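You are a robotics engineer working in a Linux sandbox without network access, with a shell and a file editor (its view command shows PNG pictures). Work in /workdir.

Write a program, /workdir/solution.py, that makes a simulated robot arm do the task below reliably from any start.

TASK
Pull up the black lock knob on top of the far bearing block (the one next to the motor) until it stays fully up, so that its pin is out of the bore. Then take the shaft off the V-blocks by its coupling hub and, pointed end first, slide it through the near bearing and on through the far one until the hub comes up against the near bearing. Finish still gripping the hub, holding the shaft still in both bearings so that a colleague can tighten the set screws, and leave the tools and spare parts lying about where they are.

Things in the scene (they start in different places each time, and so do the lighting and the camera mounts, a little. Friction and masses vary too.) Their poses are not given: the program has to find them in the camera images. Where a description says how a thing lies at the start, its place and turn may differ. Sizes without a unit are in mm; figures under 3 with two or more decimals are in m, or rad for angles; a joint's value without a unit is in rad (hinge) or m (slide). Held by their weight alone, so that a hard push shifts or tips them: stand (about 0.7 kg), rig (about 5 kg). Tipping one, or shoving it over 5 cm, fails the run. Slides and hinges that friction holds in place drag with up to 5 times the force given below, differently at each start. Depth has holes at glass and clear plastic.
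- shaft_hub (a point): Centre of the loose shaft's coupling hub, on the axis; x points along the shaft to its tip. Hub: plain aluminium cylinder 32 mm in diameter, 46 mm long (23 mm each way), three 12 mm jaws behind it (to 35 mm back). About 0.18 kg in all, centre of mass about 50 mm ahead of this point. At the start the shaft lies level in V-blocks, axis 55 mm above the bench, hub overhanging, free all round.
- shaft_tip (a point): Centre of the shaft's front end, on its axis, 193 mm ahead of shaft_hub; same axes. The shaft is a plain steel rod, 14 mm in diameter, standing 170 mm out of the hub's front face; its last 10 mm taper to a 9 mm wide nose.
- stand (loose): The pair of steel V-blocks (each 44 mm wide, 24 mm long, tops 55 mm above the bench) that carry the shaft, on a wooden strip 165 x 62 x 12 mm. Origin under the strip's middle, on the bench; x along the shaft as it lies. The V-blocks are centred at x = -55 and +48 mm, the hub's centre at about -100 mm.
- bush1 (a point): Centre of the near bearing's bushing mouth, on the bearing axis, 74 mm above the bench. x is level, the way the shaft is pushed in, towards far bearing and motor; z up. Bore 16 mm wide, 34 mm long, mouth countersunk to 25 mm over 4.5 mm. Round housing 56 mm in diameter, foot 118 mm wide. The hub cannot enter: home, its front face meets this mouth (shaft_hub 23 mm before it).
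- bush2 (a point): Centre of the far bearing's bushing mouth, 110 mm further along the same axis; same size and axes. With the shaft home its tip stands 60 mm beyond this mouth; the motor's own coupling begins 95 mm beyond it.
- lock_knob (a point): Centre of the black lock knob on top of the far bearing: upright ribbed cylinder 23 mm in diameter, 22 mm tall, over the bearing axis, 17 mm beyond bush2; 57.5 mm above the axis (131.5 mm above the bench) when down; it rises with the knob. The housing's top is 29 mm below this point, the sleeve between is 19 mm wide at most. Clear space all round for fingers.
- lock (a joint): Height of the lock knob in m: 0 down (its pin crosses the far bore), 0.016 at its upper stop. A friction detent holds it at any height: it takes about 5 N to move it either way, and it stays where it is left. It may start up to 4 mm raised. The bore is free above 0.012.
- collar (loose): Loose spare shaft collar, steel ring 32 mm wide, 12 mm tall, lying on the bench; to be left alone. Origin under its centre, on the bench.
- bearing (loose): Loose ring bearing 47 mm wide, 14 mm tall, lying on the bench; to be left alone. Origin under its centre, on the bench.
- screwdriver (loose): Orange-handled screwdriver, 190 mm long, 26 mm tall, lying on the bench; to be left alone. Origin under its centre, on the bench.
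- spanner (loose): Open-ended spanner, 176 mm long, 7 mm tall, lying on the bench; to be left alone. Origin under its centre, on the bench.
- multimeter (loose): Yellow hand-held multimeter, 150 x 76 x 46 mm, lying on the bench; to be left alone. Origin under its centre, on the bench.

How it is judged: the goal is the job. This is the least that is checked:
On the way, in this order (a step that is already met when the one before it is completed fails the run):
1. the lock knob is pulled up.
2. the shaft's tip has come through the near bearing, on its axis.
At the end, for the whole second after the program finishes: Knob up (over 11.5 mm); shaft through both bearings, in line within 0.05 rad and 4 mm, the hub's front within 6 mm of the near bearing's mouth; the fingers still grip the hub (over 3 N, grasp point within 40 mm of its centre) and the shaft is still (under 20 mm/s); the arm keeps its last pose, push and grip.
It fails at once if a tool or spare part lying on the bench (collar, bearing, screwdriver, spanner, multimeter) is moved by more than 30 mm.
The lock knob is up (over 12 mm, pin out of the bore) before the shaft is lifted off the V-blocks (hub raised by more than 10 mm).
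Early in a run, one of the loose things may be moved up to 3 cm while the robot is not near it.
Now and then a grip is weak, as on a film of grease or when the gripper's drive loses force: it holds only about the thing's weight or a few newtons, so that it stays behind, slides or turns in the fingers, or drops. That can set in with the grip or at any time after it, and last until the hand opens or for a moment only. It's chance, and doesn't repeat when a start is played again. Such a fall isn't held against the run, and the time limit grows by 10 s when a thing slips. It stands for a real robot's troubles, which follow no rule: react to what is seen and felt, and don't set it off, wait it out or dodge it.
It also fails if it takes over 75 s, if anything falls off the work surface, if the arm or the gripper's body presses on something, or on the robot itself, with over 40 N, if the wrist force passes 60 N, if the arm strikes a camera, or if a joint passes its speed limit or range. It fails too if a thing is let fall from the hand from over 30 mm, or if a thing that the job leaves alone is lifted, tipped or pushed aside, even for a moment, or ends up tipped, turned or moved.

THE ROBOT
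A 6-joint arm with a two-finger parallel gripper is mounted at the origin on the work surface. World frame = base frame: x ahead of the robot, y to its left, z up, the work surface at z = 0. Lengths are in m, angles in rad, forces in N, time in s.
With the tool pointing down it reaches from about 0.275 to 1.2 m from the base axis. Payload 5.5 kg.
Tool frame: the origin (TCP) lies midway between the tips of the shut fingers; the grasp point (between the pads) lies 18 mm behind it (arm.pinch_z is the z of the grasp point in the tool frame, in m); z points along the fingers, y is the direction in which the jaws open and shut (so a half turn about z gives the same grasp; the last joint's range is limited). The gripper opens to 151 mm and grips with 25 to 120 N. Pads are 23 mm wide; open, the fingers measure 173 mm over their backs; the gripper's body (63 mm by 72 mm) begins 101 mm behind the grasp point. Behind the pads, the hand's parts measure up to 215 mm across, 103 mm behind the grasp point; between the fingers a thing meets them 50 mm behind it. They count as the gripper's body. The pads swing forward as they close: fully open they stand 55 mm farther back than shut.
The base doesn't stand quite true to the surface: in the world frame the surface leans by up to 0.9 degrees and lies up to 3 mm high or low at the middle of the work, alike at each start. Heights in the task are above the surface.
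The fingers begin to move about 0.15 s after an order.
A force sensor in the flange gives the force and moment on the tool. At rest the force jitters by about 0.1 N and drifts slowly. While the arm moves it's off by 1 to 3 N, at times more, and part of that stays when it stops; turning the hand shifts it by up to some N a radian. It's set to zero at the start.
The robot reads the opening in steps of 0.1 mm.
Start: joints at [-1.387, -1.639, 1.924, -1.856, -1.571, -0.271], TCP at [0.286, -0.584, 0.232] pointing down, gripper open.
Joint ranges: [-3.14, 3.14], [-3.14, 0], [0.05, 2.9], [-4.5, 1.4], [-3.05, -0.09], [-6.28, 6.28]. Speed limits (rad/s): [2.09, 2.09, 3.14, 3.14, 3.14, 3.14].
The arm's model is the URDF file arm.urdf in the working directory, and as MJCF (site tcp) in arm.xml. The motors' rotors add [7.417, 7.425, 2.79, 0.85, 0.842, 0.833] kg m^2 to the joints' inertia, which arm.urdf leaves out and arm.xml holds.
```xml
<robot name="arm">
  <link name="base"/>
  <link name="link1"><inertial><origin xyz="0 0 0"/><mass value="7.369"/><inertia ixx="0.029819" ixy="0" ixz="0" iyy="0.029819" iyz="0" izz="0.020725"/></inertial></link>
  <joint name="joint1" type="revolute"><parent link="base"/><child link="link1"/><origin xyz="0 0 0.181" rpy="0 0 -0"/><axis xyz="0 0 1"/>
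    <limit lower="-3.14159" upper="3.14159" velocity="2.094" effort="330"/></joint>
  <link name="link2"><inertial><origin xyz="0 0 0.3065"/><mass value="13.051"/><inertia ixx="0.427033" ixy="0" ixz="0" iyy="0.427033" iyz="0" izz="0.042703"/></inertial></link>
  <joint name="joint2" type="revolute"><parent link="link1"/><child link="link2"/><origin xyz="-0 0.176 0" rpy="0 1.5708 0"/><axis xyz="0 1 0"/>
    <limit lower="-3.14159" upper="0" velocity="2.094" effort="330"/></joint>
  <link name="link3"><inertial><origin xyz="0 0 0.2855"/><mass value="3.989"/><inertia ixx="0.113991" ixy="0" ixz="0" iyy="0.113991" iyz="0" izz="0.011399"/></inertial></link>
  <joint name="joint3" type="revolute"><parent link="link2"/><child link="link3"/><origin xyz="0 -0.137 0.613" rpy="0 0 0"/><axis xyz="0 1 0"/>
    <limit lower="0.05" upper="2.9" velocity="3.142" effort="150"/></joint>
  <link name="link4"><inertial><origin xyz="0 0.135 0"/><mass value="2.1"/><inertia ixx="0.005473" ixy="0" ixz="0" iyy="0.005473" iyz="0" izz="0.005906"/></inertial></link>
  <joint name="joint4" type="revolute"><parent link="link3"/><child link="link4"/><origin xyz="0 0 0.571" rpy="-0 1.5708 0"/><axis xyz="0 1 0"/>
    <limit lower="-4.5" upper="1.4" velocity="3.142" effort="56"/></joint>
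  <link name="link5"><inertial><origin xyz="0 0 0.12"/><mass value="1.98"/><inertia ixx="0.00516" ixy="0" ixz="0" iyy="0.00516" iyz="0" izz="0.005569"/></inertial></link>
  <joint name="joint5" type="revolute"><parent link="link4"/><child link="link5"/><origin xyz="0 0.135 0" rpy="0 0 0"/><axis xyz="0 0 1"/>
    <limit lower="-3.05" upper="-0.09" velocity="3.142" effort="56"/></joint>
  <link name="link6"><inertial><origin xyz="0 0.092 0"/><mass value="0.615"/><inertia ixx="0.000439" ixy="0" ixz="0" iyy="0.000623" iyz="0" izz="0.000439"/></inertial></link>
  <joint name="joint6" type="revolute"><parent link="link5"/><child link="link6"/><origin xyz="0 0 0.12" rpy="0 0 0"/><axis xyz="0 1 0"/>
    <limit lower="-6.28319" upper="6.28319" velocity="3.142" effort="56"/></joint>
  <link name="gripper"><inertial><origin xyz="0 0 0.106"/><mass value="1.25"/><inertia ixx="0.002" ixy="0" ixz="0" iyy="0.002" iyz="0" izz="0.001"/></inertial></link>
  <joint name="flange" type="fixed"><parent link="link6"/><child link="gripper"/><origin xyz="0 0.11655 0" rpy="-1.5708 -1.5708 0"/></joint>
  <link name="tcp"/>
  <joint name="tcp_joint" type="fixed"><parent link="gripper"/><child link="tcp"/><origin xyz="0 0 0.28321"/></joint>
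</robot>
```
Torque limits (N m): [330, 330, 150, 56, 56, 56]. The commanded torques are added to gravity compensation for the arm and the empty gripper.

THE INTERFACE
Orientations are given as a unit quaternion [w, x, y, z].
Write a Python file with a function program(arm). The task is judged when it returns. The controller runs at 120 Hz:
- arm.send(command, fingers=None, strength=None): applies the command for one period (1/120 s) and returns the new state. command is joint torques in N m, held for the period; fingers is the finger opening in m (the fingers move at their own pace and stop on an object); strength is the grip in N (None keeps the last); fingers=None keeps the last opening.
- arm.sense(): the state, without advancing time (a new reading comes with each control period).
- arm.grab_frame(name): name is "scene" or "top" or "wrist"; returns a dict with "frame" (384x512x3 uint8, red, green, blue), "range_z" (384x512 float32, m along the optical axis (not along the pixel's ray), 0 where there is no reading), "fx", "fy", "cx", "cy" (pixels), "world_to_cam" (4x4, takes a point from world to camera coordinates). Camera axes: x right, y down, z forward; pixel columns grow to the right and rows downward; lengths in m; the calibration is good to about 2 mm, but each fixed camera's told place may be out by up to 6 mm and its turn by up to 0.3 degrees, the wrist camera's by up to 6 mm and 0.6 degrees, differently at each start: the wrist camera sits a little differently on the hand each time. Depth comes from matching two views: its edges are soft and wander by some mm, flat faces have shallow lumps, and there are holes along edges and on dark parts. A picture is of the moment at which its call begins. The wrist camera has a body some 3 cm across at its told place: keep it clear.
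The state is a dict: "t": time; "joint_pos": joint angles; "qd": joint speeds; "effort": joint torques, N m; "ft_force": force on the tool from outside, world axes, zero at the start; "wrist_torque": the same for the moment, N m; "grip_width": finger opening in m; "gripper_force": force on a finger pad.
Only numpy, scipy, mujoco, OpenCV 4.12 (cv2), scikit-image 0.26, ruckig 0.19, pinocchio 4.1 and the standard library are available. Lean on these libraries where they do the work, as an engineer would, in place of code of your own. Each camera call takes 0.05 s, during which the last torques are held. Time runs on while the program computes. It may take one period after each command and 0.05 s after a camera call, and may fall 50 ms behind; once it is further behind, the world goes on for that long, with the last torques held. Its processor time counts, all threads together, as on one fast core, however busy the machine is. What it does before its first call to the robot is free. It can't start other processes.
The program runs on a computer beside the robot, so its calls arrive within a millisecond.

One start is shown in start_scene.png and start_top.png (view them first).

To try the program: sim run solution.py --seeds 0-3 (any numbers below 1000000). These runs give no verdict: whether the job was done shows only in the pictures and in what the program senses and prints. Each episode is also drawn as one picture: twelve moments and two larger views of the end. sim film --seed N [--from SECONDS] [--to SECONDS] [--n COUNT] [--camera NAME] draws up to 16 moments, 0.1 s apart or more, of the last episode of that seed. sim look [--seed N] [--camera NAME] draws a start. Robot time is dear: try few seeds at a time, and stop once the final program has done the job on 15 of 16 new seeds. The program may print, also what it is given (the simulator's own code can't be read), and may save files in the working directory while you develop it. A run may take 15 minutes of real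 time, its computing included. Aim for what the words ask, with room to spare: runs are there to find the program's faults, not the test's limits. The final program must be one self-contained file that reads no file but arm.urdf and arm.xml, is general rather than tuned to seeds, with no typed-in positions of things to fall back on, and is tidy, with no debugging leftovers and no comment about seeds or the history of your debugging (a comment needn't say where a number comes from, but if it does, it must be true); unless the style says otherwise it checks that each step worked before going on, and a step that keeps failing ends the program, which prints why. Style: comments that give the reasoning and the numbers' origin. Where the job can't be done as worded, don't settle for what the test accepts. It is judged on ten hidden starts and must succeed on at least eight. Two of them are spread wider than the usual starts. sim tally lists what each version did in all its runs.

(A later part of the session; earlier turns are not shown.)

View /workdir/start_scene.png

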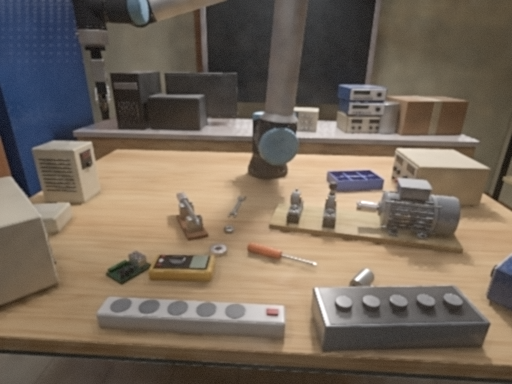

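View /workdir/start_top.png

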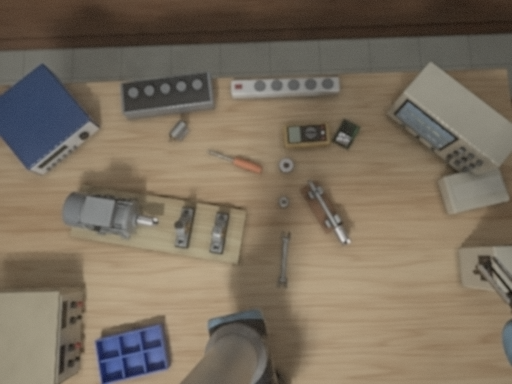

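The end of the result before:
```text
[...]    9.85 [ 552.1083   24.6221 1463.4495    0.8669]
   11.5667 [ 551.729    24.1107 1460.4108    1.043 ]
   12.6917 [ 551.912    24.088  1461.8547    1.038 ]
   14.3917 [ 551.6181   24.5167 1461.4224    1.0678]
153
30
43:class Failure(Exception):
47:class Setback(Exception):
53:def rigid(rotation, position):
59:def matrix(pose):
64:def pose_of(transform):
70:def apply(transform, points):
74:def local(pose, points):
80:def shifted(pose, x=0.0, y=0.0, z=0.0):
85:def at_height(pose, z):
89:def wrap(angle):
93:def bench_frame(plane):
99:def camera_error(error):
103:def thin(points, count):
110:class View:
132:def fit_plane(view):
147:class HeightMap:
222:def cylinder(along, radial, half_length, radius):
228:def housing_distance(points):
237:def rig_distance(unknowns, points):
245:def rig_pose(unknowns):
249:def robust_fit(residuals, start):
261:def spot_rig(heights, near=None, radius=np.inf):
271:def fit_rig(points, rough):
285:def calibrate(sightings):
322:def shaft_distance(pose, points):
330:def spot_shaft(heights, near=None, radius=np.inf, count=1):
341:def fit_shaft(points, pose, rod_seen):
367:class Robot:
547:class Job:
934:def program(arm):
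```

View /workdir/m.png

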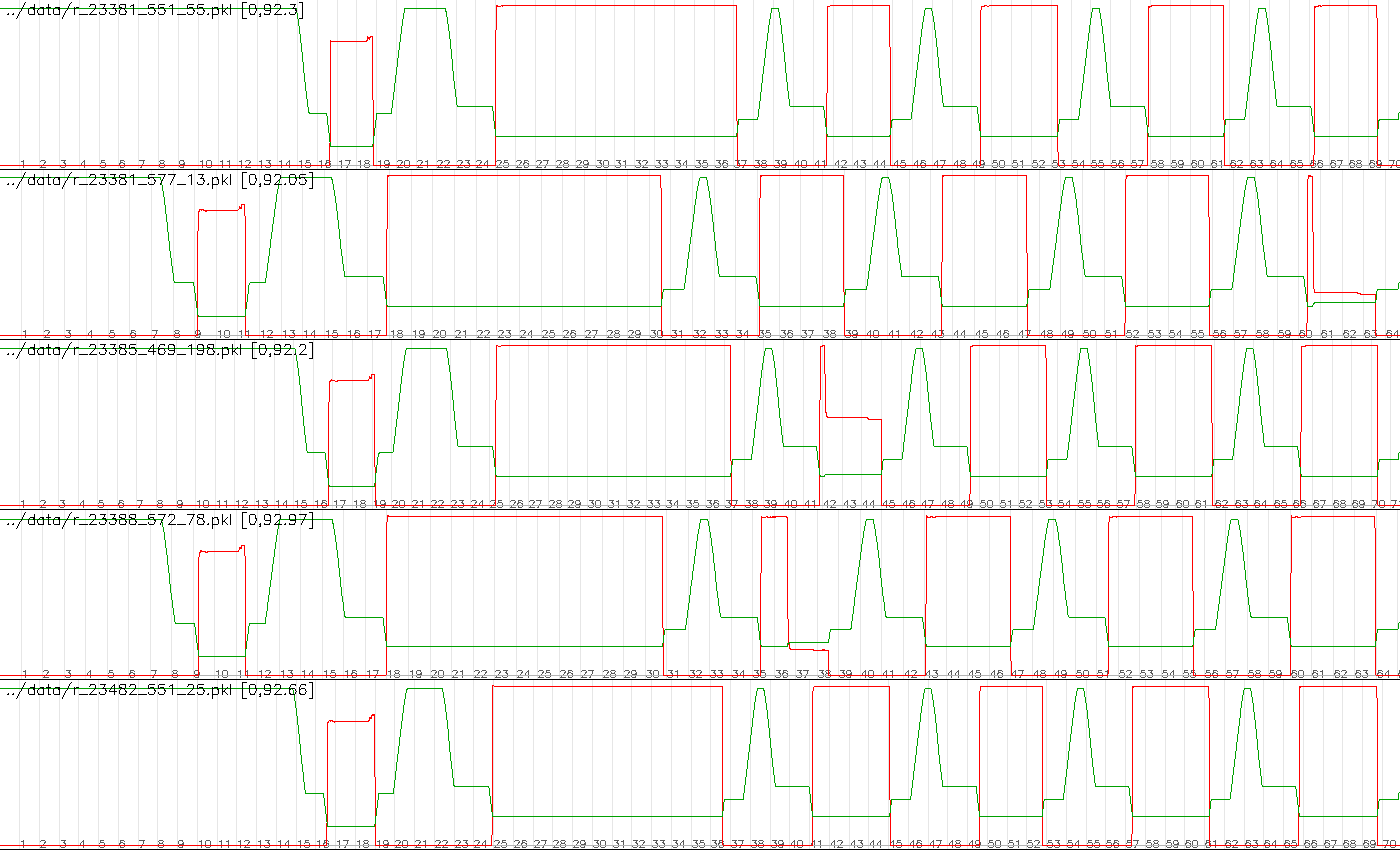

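```bash
cd /workdir; rm data/r_233* ; python - <<'E'
s=open('solution.py').read()
def rep(a,b):
    global s
    assert s.count(a)==1,(s.count(a),a); s=s.replace(a,b)
def span(a,b,new):
    global s
    i=s.index(a); j=s.index(b,i); s=s[:i]+new+s[j:]
rep("import cv2\n","import itertools\n\nimport cv2\n")
rep("PAD_HALF = 0.0115","HOME_DEPTH = TIP_X - HUB_HALF           # tip past the near mouth with the hub against it\nPAD_HALF = 0.0115")
span('''        for _ in range(3):
            sightings = []''','''        raise Failure("the wrist camera could not''','''        angles = ((-np.pi, 0), (-np.pi / 2, -0.35), (-np.pi / 2, 0), (0, 0))
        sightings = []
        for turn, pitch in itertools.islice(itertools.cycle(angles), 3 * len(angles)):
            self.view_rig(self.rig[2] + turn, pitch)
            view, _ = robot.look()
            plane = fit_plane(view)
            self.rig = fit_rig(view.cloud(plane), self.rig)
            sightings = sightings[1 - len(angles):] + [(view, plane, self.rig)]
            if len(sightings) < len(angles):
                continue
            error, plane, rig, misfit = calibrate(sightings)
            # Views of a rig at rest agree to about 0.3 mm. The mounting is promised to
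            # 6 mm and 0.6 degrees; twice that is a bad fit.
            if misfit < 0.0012 and np.abs(error[:3]).max() < 0.012 and np.abs(error[3:]).max() < 0.021:
                self.rig, robot.mount_error = rig, error
                robot.set_bench(plane)
                for view, _, _ in sightings:
                    self.map.update(view.cloud(plane, error)[::3])
                    robot.tick()
                return
            self.note("the views of the rig do not agree; taking the oldest again")
''')
rep('''            self.view_rig(self.rig[2])
''','''            self.view_rig(self.robot.target[3])
''')
rep('''KNOB_Z + lock + 0.003)
''','''KNOB_Z + lock + 0.003)
        if abs(wrap(grasp[3] - robot.target[3])) > 2:       # half a turn is the same grip
            grasp[3] += np.pi
''')
rep("0.3 * abs(change[3]), 0.6 * abs(change[4]))","0.3 * abs(change[3]), min(0.6, 2.5 * speed) * abs(change[4]))")
rep('''        # Turns count as length too: at full speed 1.5 rad/s of yaw and 0.75 rad/s of
        # pitch. With 1.1 rad/s about the base, joint 6 stays below its 3.14 rad/s.''','''        # Turns count as length too: at full speed 1.5 rad/s of yaw and 0.75 rad/s of pitch
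        # (0.4 in slow moves). With 1.1 rad/s about the base, joint 6 stays below 3.14 rad/s.''')
span("    def find_shaft(","    # ------------------------------------------------------------ the knob",'''    def look_for_shaft(self, guess):
        """The shaft's pose (None if it is not near the guess) and the cloud it is in."""
        self.view_from_above(shifted(guess, x=0.085), guess[3])
        points, _ = self.robot.wrist_cloud()
        raised = points[points[:, 2] > 0.004]
        shaft = fit_shaft(raised, guess, 0.05)
        if shaft is None:
            for rough in spot_shaft(HeightMap(points), guess, 0.2, count=3):
                self.robot.hold(0.05)
                shaft = fit_shaft(raised, rough, 0.05)
                if shaft is not None:
                    break
        return (None if shaft is None else self.not_past_home(shaft)), points

    def find_shaft(self, guesses):
        """The shaft's pose. Tries the guesses, then what the top camera finds once the
        arm is out of its way. Brings the obstacle map around the shaft up to date."""
        for _ in range(3):
            for guess in guesses:
                shaft, points = self.look_for_shaft(guess)
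                if shaft is not None and (np.linalg.norm(shaft[:2] - guess[:2]) > 0.05
                                          or abs(wrap(shaft[3] - guess[3])) > 0.4):
                    shaft, points = self.look_for_shaft(shaft)      # it was at the picture's edge
                if shaft is not None:
                    points[shaft_distance(shaft, points) < 0.004, 2] = 0    # no obstacle to itself
                    self.map.update(points)
                    return shaft
            self.note("the shaft is not where it was expected; searching with the top camera")
            self.robot.move(self.parked)
            self.robot.hold(0.1)
            self.map = self.overview()
            guesses = spot_shaft(self.map, count=2)
        raise Failure("the shaft could not be found")

''')
rep("shaft, surroundings = self.find_shaft(shafts)","shaft = self.find_shaft(shafts)")
rep("self.grip(shaft, surroundings)","self.grip(shaft)")
rep("def grip(self, shaft, surroundings)","def grip(self, shaft)")
rep("surroundings.highest","self.map.highest")
rep('''                if self.depth(shaft) < 0.01:
''','''                if self.depth(self.shaft_pose()) < self.FED:
''')
rep("    TRIES = 5\n",'''    ENTERED = 0.005                     # tip past the countersink: it can no longer swing down
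    FED = BORE_LENGTH + 0.010           # taper through the near bore, which then carries the shaft
    HUB_GRIP = 90                       # N
    TRIES = 5
''')
rep("robot.set_fingers(0.0, 90)","robot.set_fingers(0.0, self.HUB_GRIP)")
rep('robot.state["gripper_force"] > 15','robot.state["gripper_force"] > 0.75 * self.HUB_GRIP')
rep('''    def see_held(self):''','''    def not_past_home(self, shaft):
        """Near home the housing hides the hub's face, and a fit drifts into the bearing."""
        return shifted(shaft, x=min(0, HOME_DEPTH - self.depth(shaft)))

    def see_held(self):''')
rep('''0.002)), 0.02)
        return held
''','''0.002)), 0.02)
        if held is None:
            return None
        return pose_of(np.linalg.inv(hand) @ matrix(self.not_past_home(pose_of(hand @ matrix(held)))))
''')
span("    def slipping(self):","    def put_down(self):",'''    def has_moved(self, shift, turn):
        """Whether the shaft has moved that much in the hand. Its weight is lost in the
        force sensor's errors during a move, so the camera checks several times a second."""
        if self.robot.time - self.last_check < 0.13:
            return False
        held = self.see_held()
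        return held is None or np.linalg.norm(held[:3] - self.held[:3]) > shift or abs(held[4] - self.held[4]) > turn

    def slipping(self):
        # A firmly held shaft measures the same to about 0.5 mm and 0.01 rad.
        return not self.grip_feels_right() or self.has_moved(0.004, 0.025)

    def over_pickup(self):
        return np.linalg.norm(self.robot.target[:2] - self.pickup[:2]) < 0.015

    def let_go(self):
        """Put the shaft down if it hangs in the hand, and draw back.
        Returns where it should be lying."""
        robot = self.robot
        if robot.stiffness is not None:
            robot.stiffen()
        robot.hold(0.2)
        if robot.held_width > 1.5 * ROD_RADIUS:
            held = self.see_held()
            self.held = self.held if held is None else held
            if self.depth(self.shaft_pose()) < BORE_LENGTH:
                self.put_down()
        shaft = self.shaft_pose()
        robot.set_fingers(max(0.044, robot.state["grip_width"]))
        self.rise()
        return shaft

''')
rep("if np.linalg.norm(robot.target[:2] - self.pickup[:2]) < 0.015:\n            robot.move","if self.over_pickup():\n            robot.move")
span("        legs = ((np.r_","    def blocked(",'''        for pose, speed in ((np.r_[start[:2], height, start[3], 0], 0.08), (at_height(goal, height), 0.2), (goal, 0.1)):
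            if self.robot.move(self.hand_for(pose), speed, self.slipping):
                return False
            self.last_check = -np.inf   # no leg begins without a fresh look
            if self.slipping():
                return False
        return True

    def feed(self):
        """Feed the tip through the near bearing. Returns whether that went undisturbed."""
        robot = self.robot
        if self.depth(self.shaft_pose()) < self.ENTERED:
            self.measure_held()
            robot.move(self.hand_for(self.at_depth(-self.STANDOFF)), 0.05)
        standoff = self.hand_for(self.at_depth(-self.STANDOFF))
        robot.soften(self.PUSH_SPRINGS)

        def trouble():
            # Part way in, the shaft can be neither put down nor let go, but it slides so
            # easily that even a poor grip will do, as long as the hub stays in the pads.
            entered = self.depth(self.shaft_pose()) > self.ENTERED
            return self.blocked() or (self.has_moved(0.009, 0.1) if entered else self.slipping())

        if not robot.move(self.hand_for(self.at_depth(self.FED + 0.006)), 0.04, trouble):
            return True
        blocked = self.blocked()
        held = self.see_held()
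        self.held = self.held if held is None else held
        if blocked or self.depth(self.shaft_pose()) < self.ENTERED:
            robot.move(standoff, 0.05)
        robot.stiffen()
        return False

    def bring_to_bore(self):
        """Carry the shaft over and feed it in. One that shifts on the way is carried on
        as it then sits, the hand leaning to suit; if it shifts again the grip is no good."""
        for second_chance in (True, False):
            entered = self.depth(self.shaft_pose()) > self.ENTERED
            if (entered or self.carry()) and self.feed():
                return
            if not second_chance or self.over_pickup():
                raise Setback("the shaft slips in the hand, or does not enter the bore")
            self.robot.hold(0.15)
            self.measure_held()
            self.note(f"stopped on the way; going on with the shaft at {self.held[4]:.2f} rad in the hand")

''')
rep('fall. Returns early, and True, if it slips."""','fall. Returns whether it got there without slipping."""')
rep("        home = TIP_X - HUB_HALF\n","")
s=s.replace("home - 0.005","HOME_DEPTH - 0.005").replace("home + 0.008","HOME_DEPTH + 0.008")
span("    def check_result(","def program(",'''    def check_result(self):
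        """The shaft must lie on the axis, and the hub be seen right up to the mouth."""
        robot = self.robot
        self.measure_held()
        robot.hold(0.05)
        x, y, z = local(rig_pose(self.rig), robot.wrist_cloud()[0]).T
        on_hub = (np.abs(np.hypot(y, z) - HUB_RADIUS) < 0.0025) & (z > 0.011) & (x > -0.02) & (x < 0)
        gap = np.diff(np.sort(np.r_[-0.02, x[on_hub], 0])).max()
        robot.hold(0.15)
        if gap > 0.003 or self.depth(self.shaft_pose()) < HOME_DEPTH - 0.004:
            raise Setback("the hub is not against the bearing")
        if not self.grip_feels_right():
            raise Setback("the grip has gone weak")
        self.note(f"done: the shaft is through both bearings, with at most {1000 * gap:.1f} mm seen at the hub")


''')
open('solution.py','w').write(s)

s=open('dev/mk.py').read()
rep("s.F.append((s.t,n,f,s.job.robot.hand))","s.F.append((s.t,n,f,s.job.robot.hand))")
rep("        pickle.dump(","        for _,_,f,_ in r.F: f['frame']=cv2.imencode('.jpg',f['frame'])[1]; f['range_z']=cv2.imencode('.png',(np.minimum(f['range_z'],6)*1e4+.5).astype(np.uint16))[1]\n        pickle.dump(")
rep("st=s.a.send(c,fingers=fingers,strength=strength);","st=fake(s,s.a.send(c,fingers=fingers,strength=strength));")
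rep("def sense(s): return s.a.sense()","def sense(s): return fake(s,s.a.sense())")
rep("def hook(s,f,g): return f,g","def hook(s,f,g): return f,g\ndef fake(s,st): return st")
open('dev/mk.py','w').write(s)
E
cat >> dev/util.py <<'E'
def load(key):
    d=pickle.load(open(glob.glob('../data/r_*'+key+'*')[-1],'rb'))
    for _,_,f,_ in d['F']:
        if f['frame'].ndim<3: f['frame']=cv2.imdecode(f['frame'],1); f['range_z']=cv2.imdecode(f['range_z'],-1).astype(np.float32)/1e4
    return d
E
cat > dev/inject.py <<'E'

# Test harness: imitates a poor grip by slackening the finger order once, and masks the pad readings.
import json
PLAN=json.load(open('dev/plan.json'))
def hook(s,f,g):
    j=s.job
    if not hasattr(s,'inj'): s.inj=None; s.on=False; s.t_on=None; s.t_grip=None
    if s.inj is None and j.pickup is not None:
        key=min(PLAN,key=lambda k:np.hypot(*(np.array(json.loads(k))-j.rig[:2]*1e3))); s.inj=PLAN[key]; print('inject',s.inj)
    if s.inj and s.t_on is None and f==0.0 and s.L[-1][0]['gripper_force']>60:
        if s.t_grip is None: s.t_grip=s.t
        i=s.inj
        if ('after' in i and s.t-s.t_grip>i['after']) or ('depth' in i and j.depth(j.shaft_pose())>i['depth']):
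            s.t_on=s.t; s.on=True; s.keep=dict(s.L[-1][0]); print(f'{s.t:5.1f} slack on')
    if s.on and (f!=0.0 or s.t-s.t_on>s.inj.get('for',99)): s.on=False; s.t_off=s.t
    return (s.inj['width'] if s.on else f),g
def fake(s,st):
    if getattr(s,'t_on',None) and s.inj.get('mask') and (s.on or s.t-s.t_off<.3 and s.job.robot.fingers==0):
        st=dict(st,true_force=st['gripper_force'],gripper_force=s.keep['gripper_force'],grip_width=s.keep['grip_width'])
    return st
E
cat > dev/plan.json <<'E'
{"[572,78]":{"after":2.2,"width":0.0319,"mask":1},
 "[577,13]":{"after":2.8,"width":0.040,"for":0.4},
 "[551,55]":{"after":0.2,"width":0.0319,"mask":1},
 "[469,198]":{"after":2.0,"width":0.0319,"mask":1,"for":0.2}}
E
python dev/mk.py dev/inject.py; sim run dev/run.py --seeds 2-5
```

```text
seed 2: ran (42.25 s, 0.53 s of it while the program computed)
  peaks (forces smoothed over 0.04 s; joint_speed as a share of its limit): {'wrist_N': 18.49, 'joint_speed': 0.51}
  printed:
     13.2 s: the knob is 15.6 mm up
    inject {'after': 2.2, 'width': 0.0319, 'mask': 1}
     20.2 slack on
     20.9 s: stopped on the way; going on with the shaft at 0.41 rad in the hand
     21.4 s: the shaft slips in the hand, or does not enter the bore; letting go to grip again
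     40.5 s: done: the shaft is through both bearings, with at most 0.1 mm seen at the hub
    data/r_23736_572_78.pkl mount [-1.3  -3.9  -2.82  0.31 -3.8  -3.39] plane [ 8.1  -9.9  -5.34] rig [ 571.51   78.32 1402.21   15.62] held [-0.38  0.2  -6.54 -2.26 -1.76]
seed 3: ran (45.8 s, 0.53 s of it while the program computed)
  peaks (forces smoothed over 0.04 s; joint_speed as a share of its limit): {'wrist_N': 51.33, 'joint_speed': 0.57}
  printed:
     13.1 s: the knob is 16.4 mm up
    inject {'after': 2.8, 'width': 0.04, 'for': 0.4}
     20.7 slack on
     21.2 s: the shaft is not to be seen in the hand; letting go to grip again
     27.9 s: the shaft is badly held; letting go to grip again
     44.1 s: done: the shaft is through both bearings, with at most 0.1 mm seen at the hub
    data/r_23730_577_13.pkl mount [-1.63 -0.08  1.55  3.38  4.09  3.49] plane [  8.03 -10.05  -6.58] rig [ 577.24   13.15 1602.22   16.37] held [-0.55  0.03 -5.54  2.07 -3.38]
seed 4: ran (40.68 s, 0.53 s of it while the program computed)
  peaks (forces smoothed over 0.04 s; joint_speed as a share of its limit): {'wrist_N': 11.71, 'joint_speed': 0.7}
  printed:
      7.1 s: the views of the rig do not agree; taking the oldest again
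     15.9 s: the knob is 16.0 mm up
    inject {'after': 0.2, 'width': 0.0319, 'mask': 1}
     20.5 slack on
     21.1 s: the shaft slips in the hand, or does not enter the bore; letting go to grip again
     39.0 s: done: the shaft is through both bearings, with at most 0.1 mm seen at the hub
    data/r_23719_551_55.pkl mount [-0.73  2.77 -4.75  3.63  0.03  8.23] plane [  8.11 -10.03  -6.01] rig [ 551.2    54.67 1401.91   15.96] held [-0.54 -0.04 -1.22 -0.7  -0.6 ]
seed 5: ran (42.13 s, 0.53 s of it while the program computed)
  peaks (forces smoothed over 0.04 s; joint_speed as a share of its limit): {'wrist_N': 18.2, 'joint_speed': 0.79}
  printed:
      7.3 s: the views of the rig do not agree; taking the oldest again
     16.4 s: the knob is 16.6 mm up
    inject {'after': 2.0, 'width': 0.0319, 'mask': 1, 'for': 0.2}
     22.8 slack on
     23.5 s: stopped on the way; going on with the shaft at 0.40 rad in the hand
     23.8 s: the shaft slips in the hand, or does not enter the bore; letting go to grip again
     40.5 s: done: the shaft is through both bearings, with at most 0.1 mm seen at the hub
    data/r_23725_469_199.pkl mount [-2.4   4.38 -2.28  0.17  0.23 -3.04] plane [ 8.01 -9.97 -6.97] rig [ 469.16  198.51 1482.26   16.61] held [ 0.02 -0.11 -0.68 -0.66 -0.98]
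seed 2 drawn, picture: /workdir/pics/film_21_2.png
seed 3 drawn, picture: /workdir/pics/film_21_3.png
seed 4 drawn, picture: /workdir/pics/film_21_4.png
seed 5 drawn, picture: /workdir/pics/film_21_5.png
4 run
```

```bash
cd /workdir; sed -i "s/^d=pickle.load.*'rb'));/d=load(sys.argv[1]);/" dev/show.py; sim film --seed 3 --from 20.5 --to 34 --n 16 --camera wrist;  sim film --seed 5 --from 22.7 --to 27.2 --n 16 --camera scene; cd dev; python show.py 23725 22 28; cp ../m.png ../m2.png; python show.py 23730 20 35; ls -t ../pics | head -3
```

View /workdir/m.png

View /workdir/m2.png

```text
picture: /workdir/pics/part_1_3.png
picture: /workdir/pics/part_2_5.png
22.00 [ 0.6 -0.2 -0.7  2.8 -2.8]
22.19 [ 0.4 -0.1 -0.8  0.4 -3.1]
22.38 [ 0.5 -0.1 -0.8  0.6 -3.8]
22.57 [ 0.5 -0.1 -0.7  0.7 -3.3]
22.77 [ 0.5 -0.2 -0.7  1.1 -2.4]
22.96 [ 0.6 -0.2 -0.7 -0.1 -1. ]
23.15 [  0.6  -0.1  -0.8   0.2 172.4]
23.52 [ -4.7  -0.1  -6.6  -7.7 397.9]
23.71 [  1.   -0.1  -9.1  -9.2 407.4]
24.07 [ 1.3 -0.4 -9.2 -5.4 59.3]
20.00 [ 0.6  0.1 -0.7  0.5 -1.5]
20.19 [ 0.4  0.1 -0.9  0.1 -2.9]
20.38 [ 0.6  0.  -0.9  2.2 -1.6]
20.57 [ 0.3  0.1 -0.9  1.8 -2. ]
20.77 [ 0.5 -0.1 -0.9  4.6 -0.8]
21.21 None
21.47 None
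27.90 [-3.1  0.  -5.7  4.2 -2. ]
28.16 [-3.1  0.2 -5.5  1.6  1.3]
33.85 [ 0.3 -0.1 -5.5  2.5 -6.8]
34.04 [ 0.4 -0.1 -5.5  2.5 -0.9]
34.23 [ 0.5  0.  -5.5  0.9 -1.7]
34.42 [ 0.3  0.  -5.5  2.  -1.7]
34.62 [ 0.3  0.  -5.5  0.6 -1.6]
34.81 [ 0.3  0.1 -5.6  0.5 -2.3]
34.88 [ 0.4 -0.2 -5.5  4.  -2.6]
part_2_5.png
part_1_3.png
film_21_5.png
```

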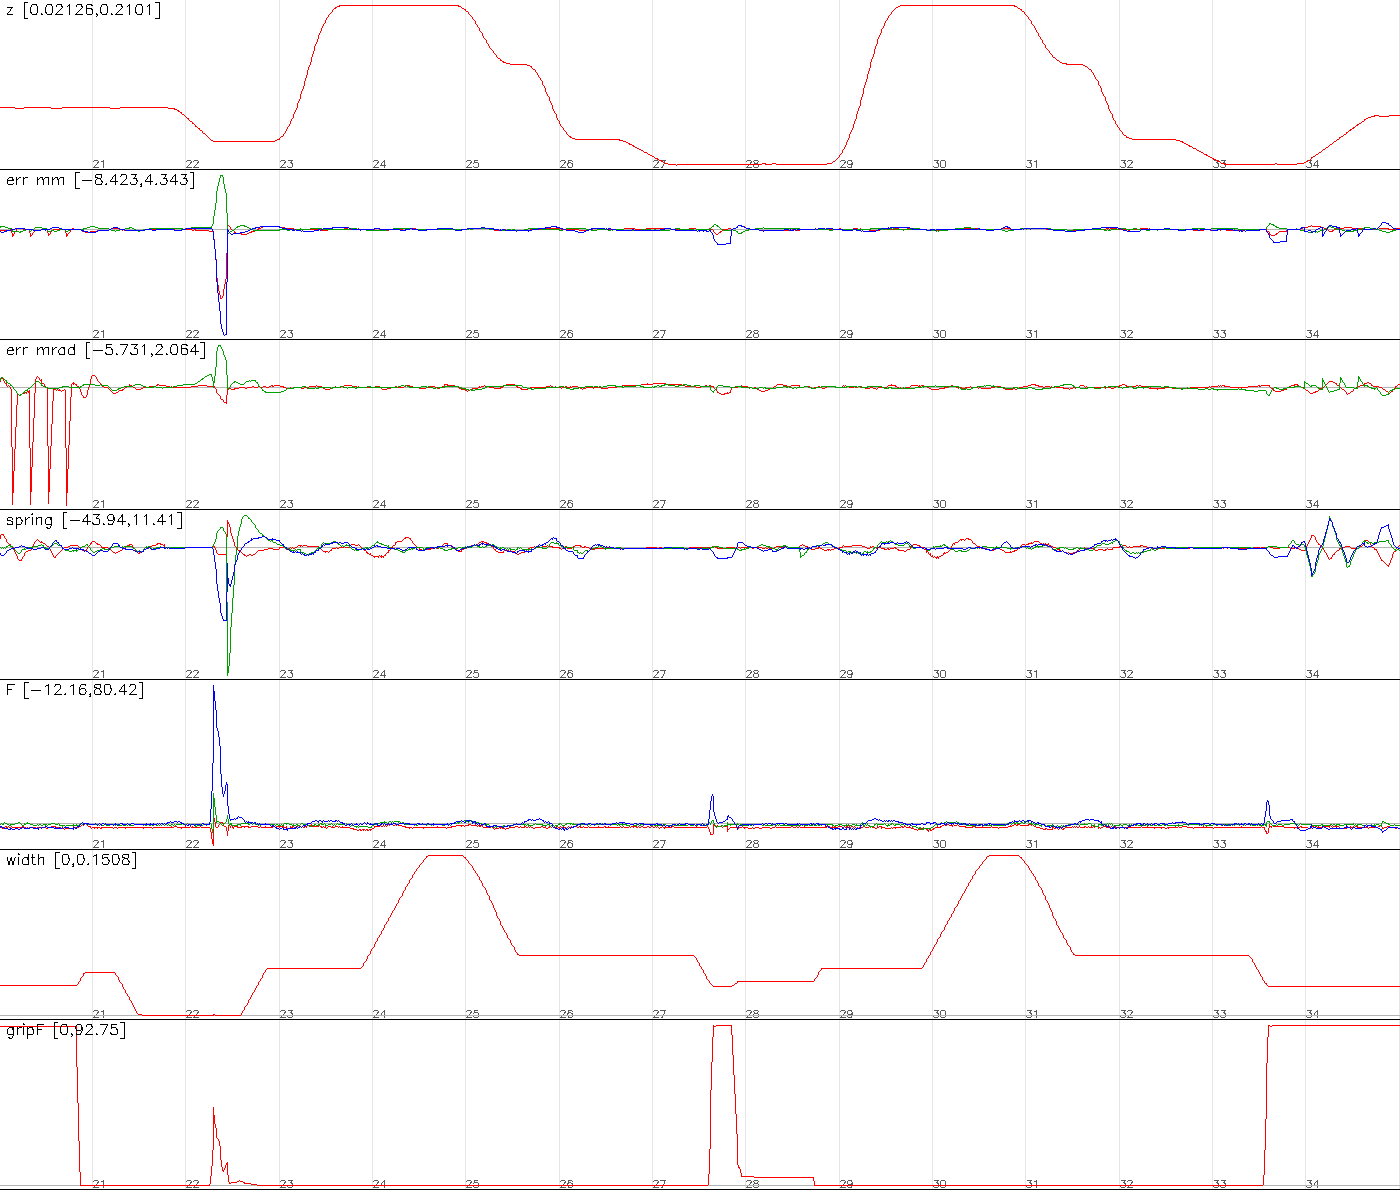

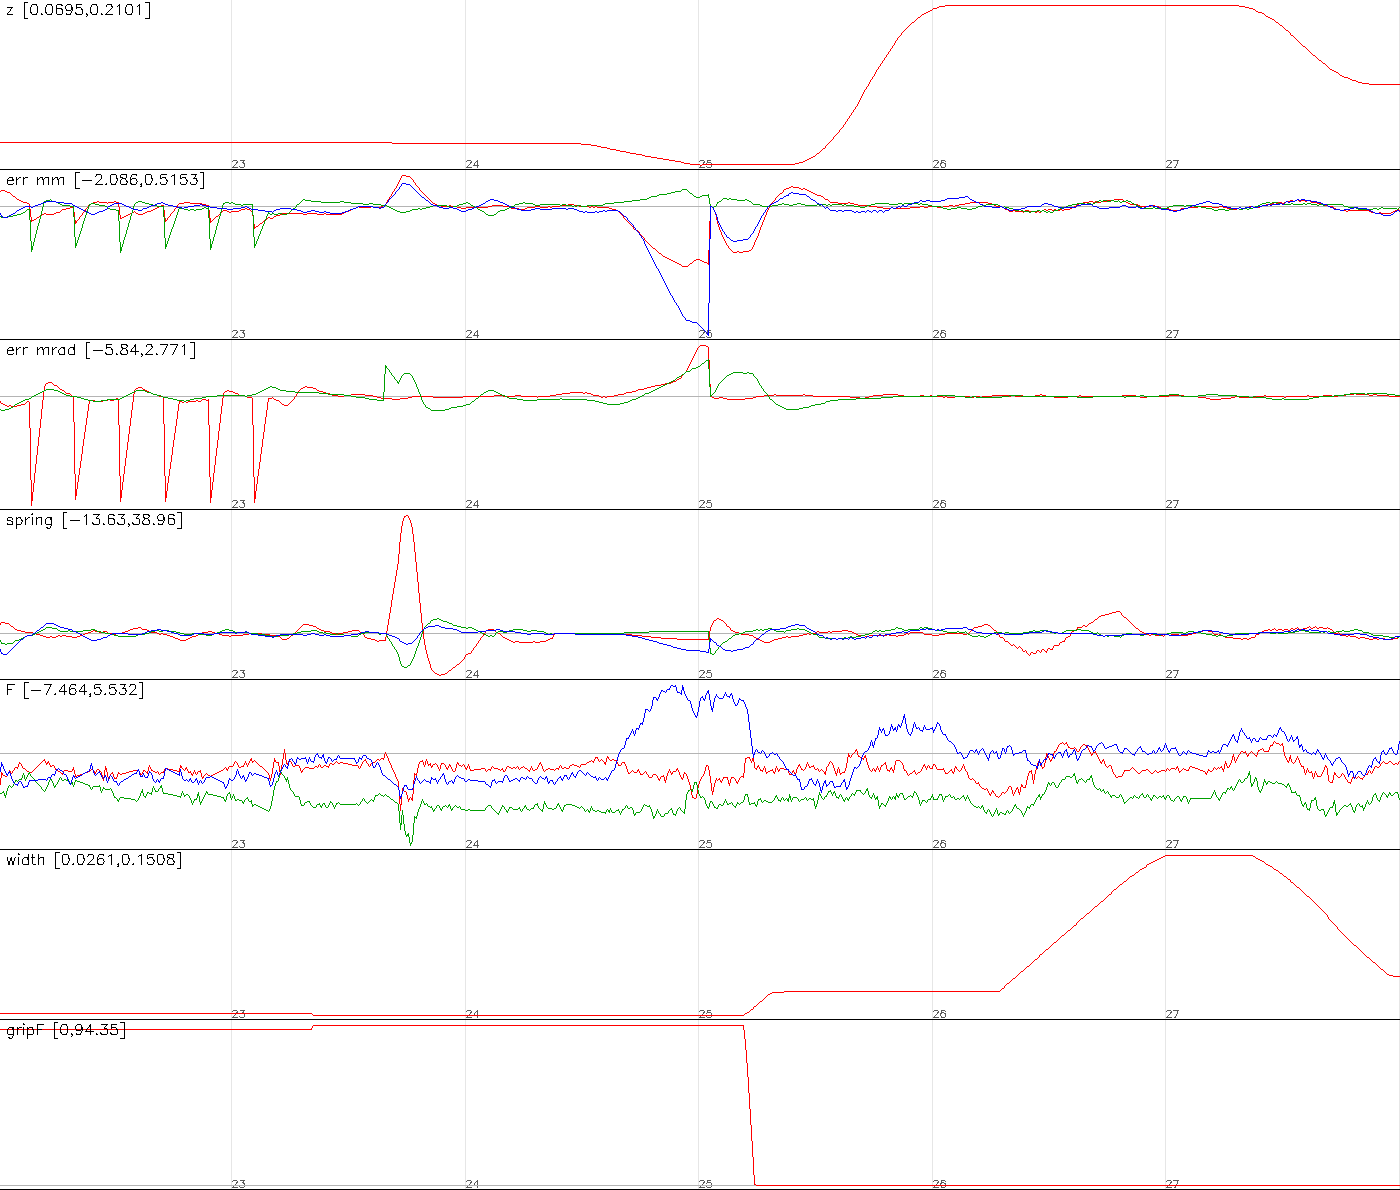

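```bash
cd /workdir/dev; cat > t8.py <<'E'
import sys; sys.path.insert(0,'..')
from util import *
import solution as S
from t3 import scat
d=load(sys.argv[1]);ims=[]
for t,n,f,h in d['F']:
    if float(sys.argv[2])<t<float(sys.argv[3]):
        P=S.apply(np.linalg.inv(h),S.View(f).cloud(d['plane'],d['err']));print(t,S.pose_of(h))
        ims.append(np.hstack([pair(f,lo=0,hi=.2),cv2.resize(scat([P[abs(P[:,1])<.005],P[(abs(P[:,1])>.005)&(abs(P[:,1])<.013)]],0,2,(-.06,-.11),(.14,.05),2400),(480,384))]))
cv2.imwrite('../m.png',np.vstack(ims))
E
python t8.py 23725 23 24.2
```

View /workdir/m.png

View /workdir/pics/part_1_3.png

```text
23.1 [ 0.4136 -0.1219  0.0895  0.7294  0.0082]
23.4667 [ 0.4174 -0.112   0.0896  0.81    0.0083]
23.6583 [ 0.4172 -0.112   0.0892  0.8102 -0.0039]
24.025 [ 0.4171 -0.1122  0.0886  0.81   -0.0389]
```

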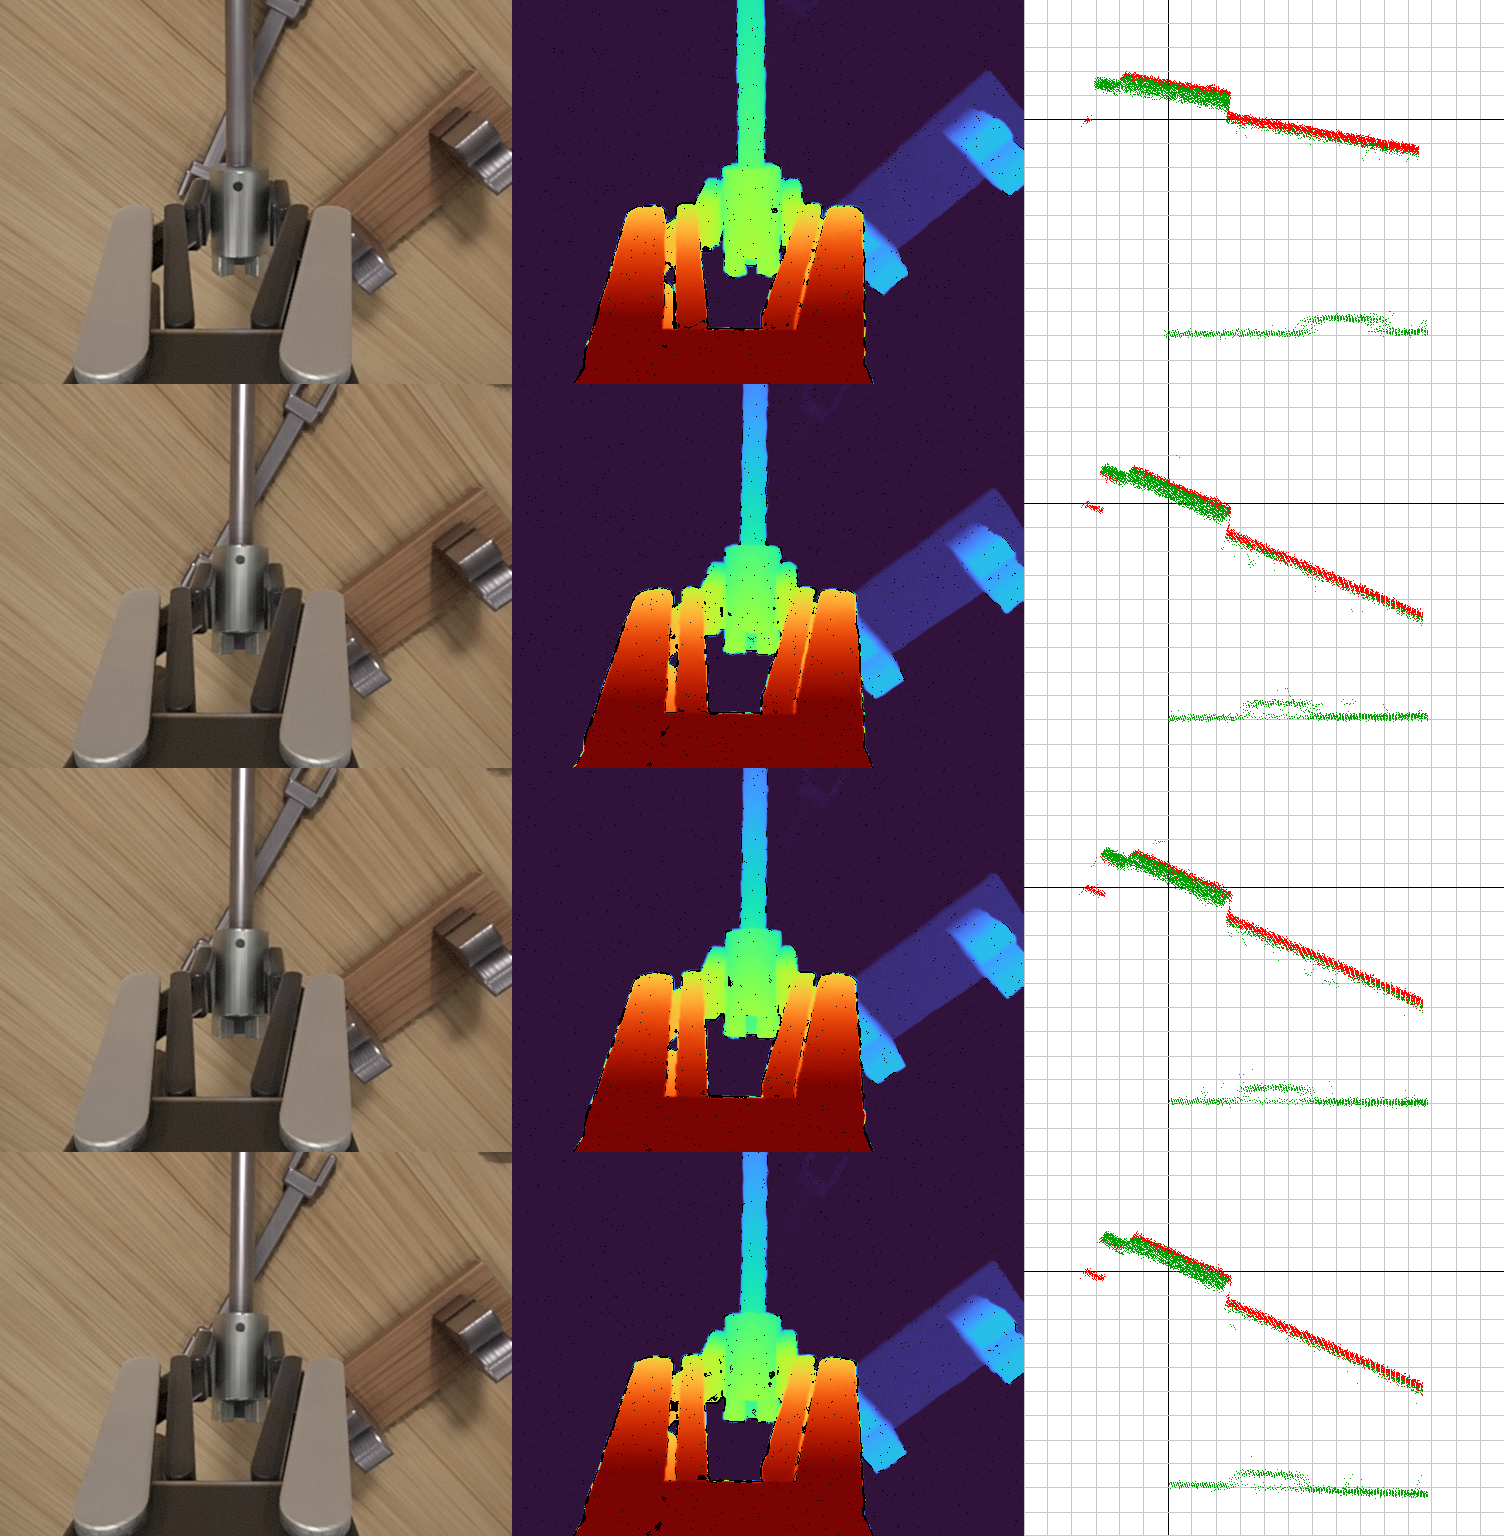

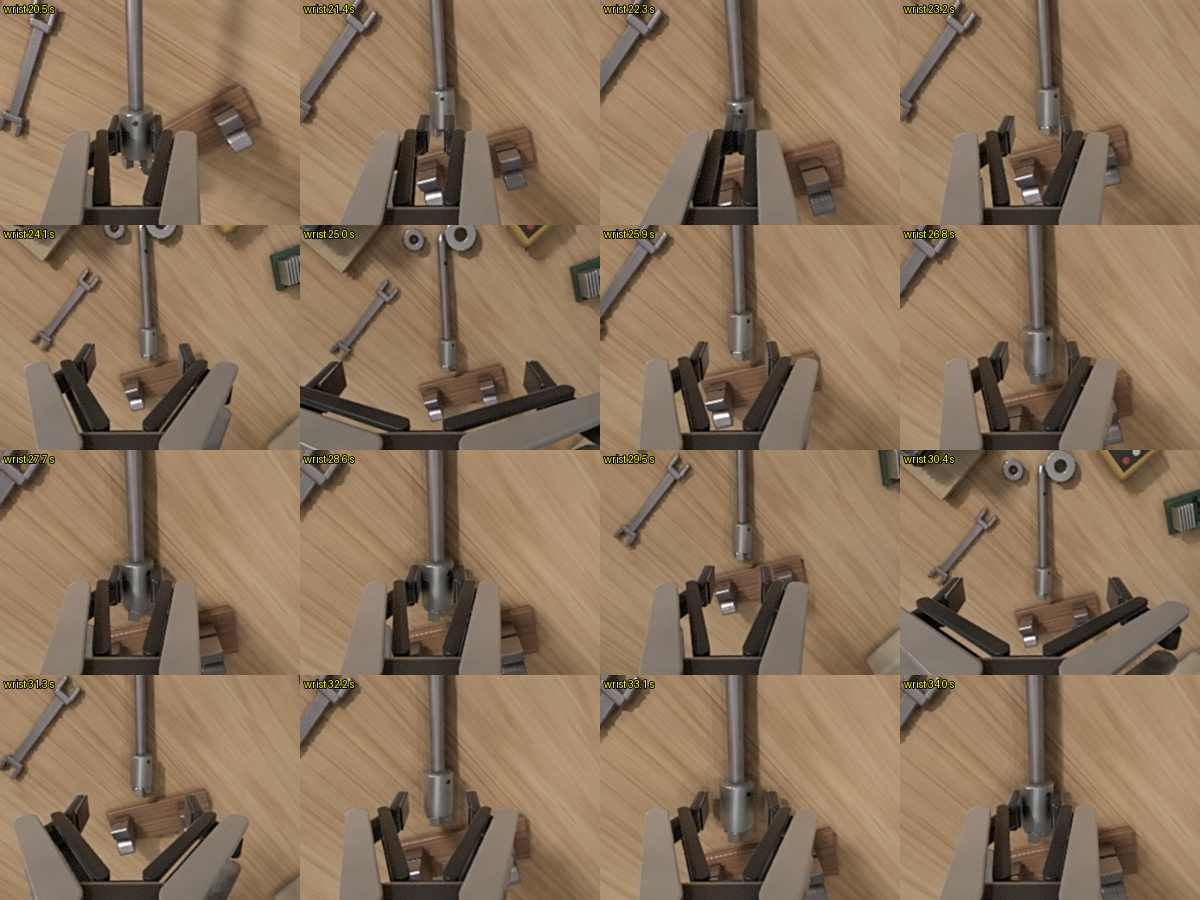

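```bash
cd /workdir; cat > dev/ed.py <<'E'
s=open('/workdir/solution.py').read()
def rep(a,b):
    global s
    assert s.count(a)==1,(s.count(a),a); s=s.replace(a,b)
def span(a,b,new):
    global s
    i=s.index(a); j=s.index(b,i); s=s[:i]+new+s[j:]
def save(): open('/workdir/solution.py','w').write(s)
E
PYTHONPATH=dev python - <<'E'
from ed import *
span("    points = points[shaft_distance(pose, points) < 0.04]","    def length_seen",'''    points = points[shaft_distance(pose, points) < 0.04]

    def tops(radius):
        """Where along the shaft there are points on top of a cylinder of this radius."""
        x, y, z = local(pose, points).T
        return x[(np.abs(np.hypot(y, z) - radius) < 0.0015) & (z > radius / 2)]

    for gate in (0.008, 0.008, 0.004, 0.0025):
        # The upper half only: the tops of the V-blocks are level with the axis.
        near = (np.abs(shaft_distance(pose, points)) < gate) & (local(pose, points)[:, 2] > 0.002)
        if near.sum() < 100:
            return None
        chosen = thin(points[near], 500)
        pose = robust_fit(lambda p: shaft_distance(p, chosen), pose)
        # Few points tell the place along the axis, so a fit is slow to find it:
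        # in the early rounds, jump to where the hub's top is seen to end.
        hub = tops(HUB_RADIUS)
        hub = hub[np.abs(hub - HUB_HALF) < 0.022]
        if gate > 0.004 and len(hub) > 30:
            pose = shifted(pose, x=np.quantile(hub, 0.97) - HUB_HALF)

''')
rep('''        on_top = (np.abs(radial - radius) < 0.0015) & (z > radius / 2)
        counts, _ = np.histogram(x[on_top], np.arange(start, stop + 0.001, 0.005))''','''        counts, _ = np.histogram(tops(radius), np.arange(start, stop + 0.001, 0.005))''')
rep("0.3 * abs(change[3])","abs(change[3]) / 3")
rep("at full speed 1.5 rad/s of yaw and 0.75 rad/s of pitch","at full speed 1.35 rad/s of yaw, 0.75 rad/s of pitch")
rep('''        if robot.move(grasp, 0.06, lambda: robot.spring[2] < -8):
            raise Setback("the fingers met something on the way down")''','''        robot.move(grasp, self.FEEL_SPEED, self.landed)
        if robot.hand[2, 3] > shaft[2] + 0.013:
            raise Setback("the fingers met something on the way down")''')
rep("robot.move(at_height(grasp, grasp[2] + 0.03), 0.3)","robot.move(at_height(grasp, shaft[2] + 0.04), 0.3)      # tips just above the hub")
rep("    HUB_GRIP =","    FEEL_SPEED = 0.04                   # m/s; a knock downwards measured 50 N at 0.1 m/s\n    HUB_GRIP =")
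rep('''    def grip_feels_right(self):''','''    def landed(self):
        return self.robot.spring[2] < -10

    def grip_feels_right(self):''')
rep('''        robot.hold(0.2)
        if robot.held_width > 1.5 * ROD_RADIUS:''','''        robot.set_fingers(robot.fingers)        # let them shut, if the shaft has left them
        if robot.fingers == 0 and robot.held_width > 1.5 * ROD_RADIUS:''')
span("    def put_down(self):","    # ------------------------------------------------------------ carrying",'''    def put_down(self):
        """Lower the shaft until it is supported: back where it was picked up if it is
        still over that spot, else about its tip, on which a slipped shaft rests. The
        hand turns with the shaft, so this works whether the grip is weak or firm."""
        robot = self.robot
        robot.soften(self.GRIP_SPRINGS)
        if self.over_pickup():
            robot.move(self.pickup, self.FEEL_SPEED, self.landed)
            robot.stiffen()
            return
        hand, start = robot.target, self.shaft_pose()
        tip = shifted(start, x=TIP_X)

        def about_tip(swing, height=tip[2], pitch=start[4]):
            return shifted(np.r_[tip[:2], height, start[3] + swing, pitch], x=-TIP_X)

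        def hand_at(shaft):
            lean = max(hand[4] + shaft[4] - start[4], -self.MAX_LEAN)
            angles = [hand[3] + shaft[3] - start[3], lean]
            return shifted(np.r_[shaft[:3], angles], *-local(hand, start[:3]))

        def rod_clears(swing):
            underside = apply(matrix(about_tip(swing)), [(x, y, -ROD_RADIUS) for x in np.arange(0.03, 0.15, 0.005)
                                                        for y in (-0.01, 0, 0.01)])
            return np.all(self.map.heights(underside) < underside[:, 2])

        def clutter(swing):
            pose = about_tip(swing, 0, 0)
            return (self.map.highest(pose, (-0.04, 0.03), (-0.04, 0.04))
                    + self.map.highest(pose, (0.03, 0.15), (-0.012, 0.012)) + 0.01 * abs(swing))

        # Swing about the tip, as far as the rod is free, to land beside the tools.
        steps = np.arange(0.1, 0.65, 0.1)
        swing = min([0, *itertools.takewhile(rod_clears, steps), *itertools.takewhile(rod_clears, -steps)], key=clutter)
        robot.follow(lambda s: hand_at(about_tip(s * swing)), TIP_X * abs(swing), 0.12)
        rest = min(tip[2] + 0.003, ROD_RADIUS + self.map.highest(tip, (-0.01, 0), (-0.004, 0.004)))
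        level = np.arcsin((HUB_RADIUS - rest) / TIP_X)
        robot.follow(lambda s: hand_at(about_tip(swing, tip[2] + s * (rest - tip[2]), start[4] + s * (level - start[4]))),
                     start[2] - HUB_RADIUS, self.FEEL_SPEED, self.landed)
        robot.stiffen()

''')
rep("abs(held[4]) > 0.6","abs(held[4]) > self.MAX_LEAN")
rep("    HUB_GRIP =","    MAX_LEAN = 0.6                      # of the hand; the pads still clear the bearing at home\n    HUB_GRIP =")
save()
E
cd dev; cat > t9.py <<'E'
import sys,time; sys.path.insert(0,'..')
from util import *
import solution as S
class Rb: time=0
for key in ('23725','23736','23730'):
  d=load(key);j=S.Job.__new__(S.Job);j.robot=Rb();j.rig=d['rig'];H={round(t-.05,2) for t,_ in d['H']};prev=None
  for t,n,f,h in d['F']:
    if not any(abs(t-x)<.03 for x in H): continue
    j.robot.wrist_cloud=lambda:(S.View(f).cloud(d['plane'],d['err']),h);j.held=np.zeros(5);t0=time.process_time()
    r=j.see_held();dt=time.process_time()-t0
    if prev is None or r is None or abs(r-prev).max()>.006 or abs(r-prev)[:3].max()>.0006 or abs(r[4])>.05: print(key,t,None if r is None else r*1e3,round(dt,3))
    prev=r
E
OMP_NUM_THREADS=1 OPENBLAS_NUM_THREADS=1 python t9.py
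```

```text
23725 21.0333 [ 0.3313 -0.0938 -0.6717 -1.4858 -8.2831] 0.041
23725 21.225 [ 0.4997 -0.2422 -0.7499  0.1606 -1.6567] 0.034
23725 23.1 [  0.6082  -0.1204  -0.8535   0.9535 171.008 ] 0.033
23725 23.4667 [  1.0064  -0.0488  -9.0679 -11.1903 399.2856] 0.034
23725 23.6583 [  1.465   -0.101   -9.2545 -10.851  407.4056] 0.038
23725 24.025 [  1.0295  -0.1331  -9.0894  -8.2815 409.0712] 0.033
23725 30.2417 [ 0.8047 -0.1972 -0.5856  1.2896 -5.3619] 0.031
23736 18.2083 [ 0.0129  0.0267 -1.146  -0.1371 -9.4599] 0.03
23736 18.4 [-0.1199 -0.137  -1.2814  1.1111 -2.8393] 0.029
23736 20.45 [-0.3246  0.0054 -0.4541  0.1197 93.0949] 0.024
23736 20.8167 [  1.2489   0.0852  -6.3329   0.2714 407.7944] 0.024
23736 21.0083 [ -1.3513   0.0816  -5.1985   1.908  418.1511] 0.024
23736 21.2 [  0.624   -0.0641  -7.0094   0.4654 477.9039] 0.024
23736 21.5583 [  0.1061   0.0353  -7.2049  -0.6546 510.8882] 0.026
23736 29.15 [ 0.3989 -0.1173 -6.4623  2.234  -5.6419] 0.026
23736 40.2417 [-2.5736  0.0614 -6.5384  0.206  -0.6754] 0.022
23730 18.0833 [ 0.4216  0.0935 -0.8298  1.7369 -7.8692] 0.033
23730 18.275 [ 0.6338 -0.0303 -0.8285  0.1224 -1.0522] 0.029
23730 21.1583 None 0.035
23730 21.4167 None 0.05
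23730 27.85 [-3.0526  0.014  -5.6536  2.8364 -1.1146] 0.028
23730 33.8 [ 0.1781  0.0564 -5.4804  0.7156 -7.0374] 0.032
23730 43.7833 [-0.8576  0.1027 -5.5371 -0.1239 -3.2575] 0.029
```

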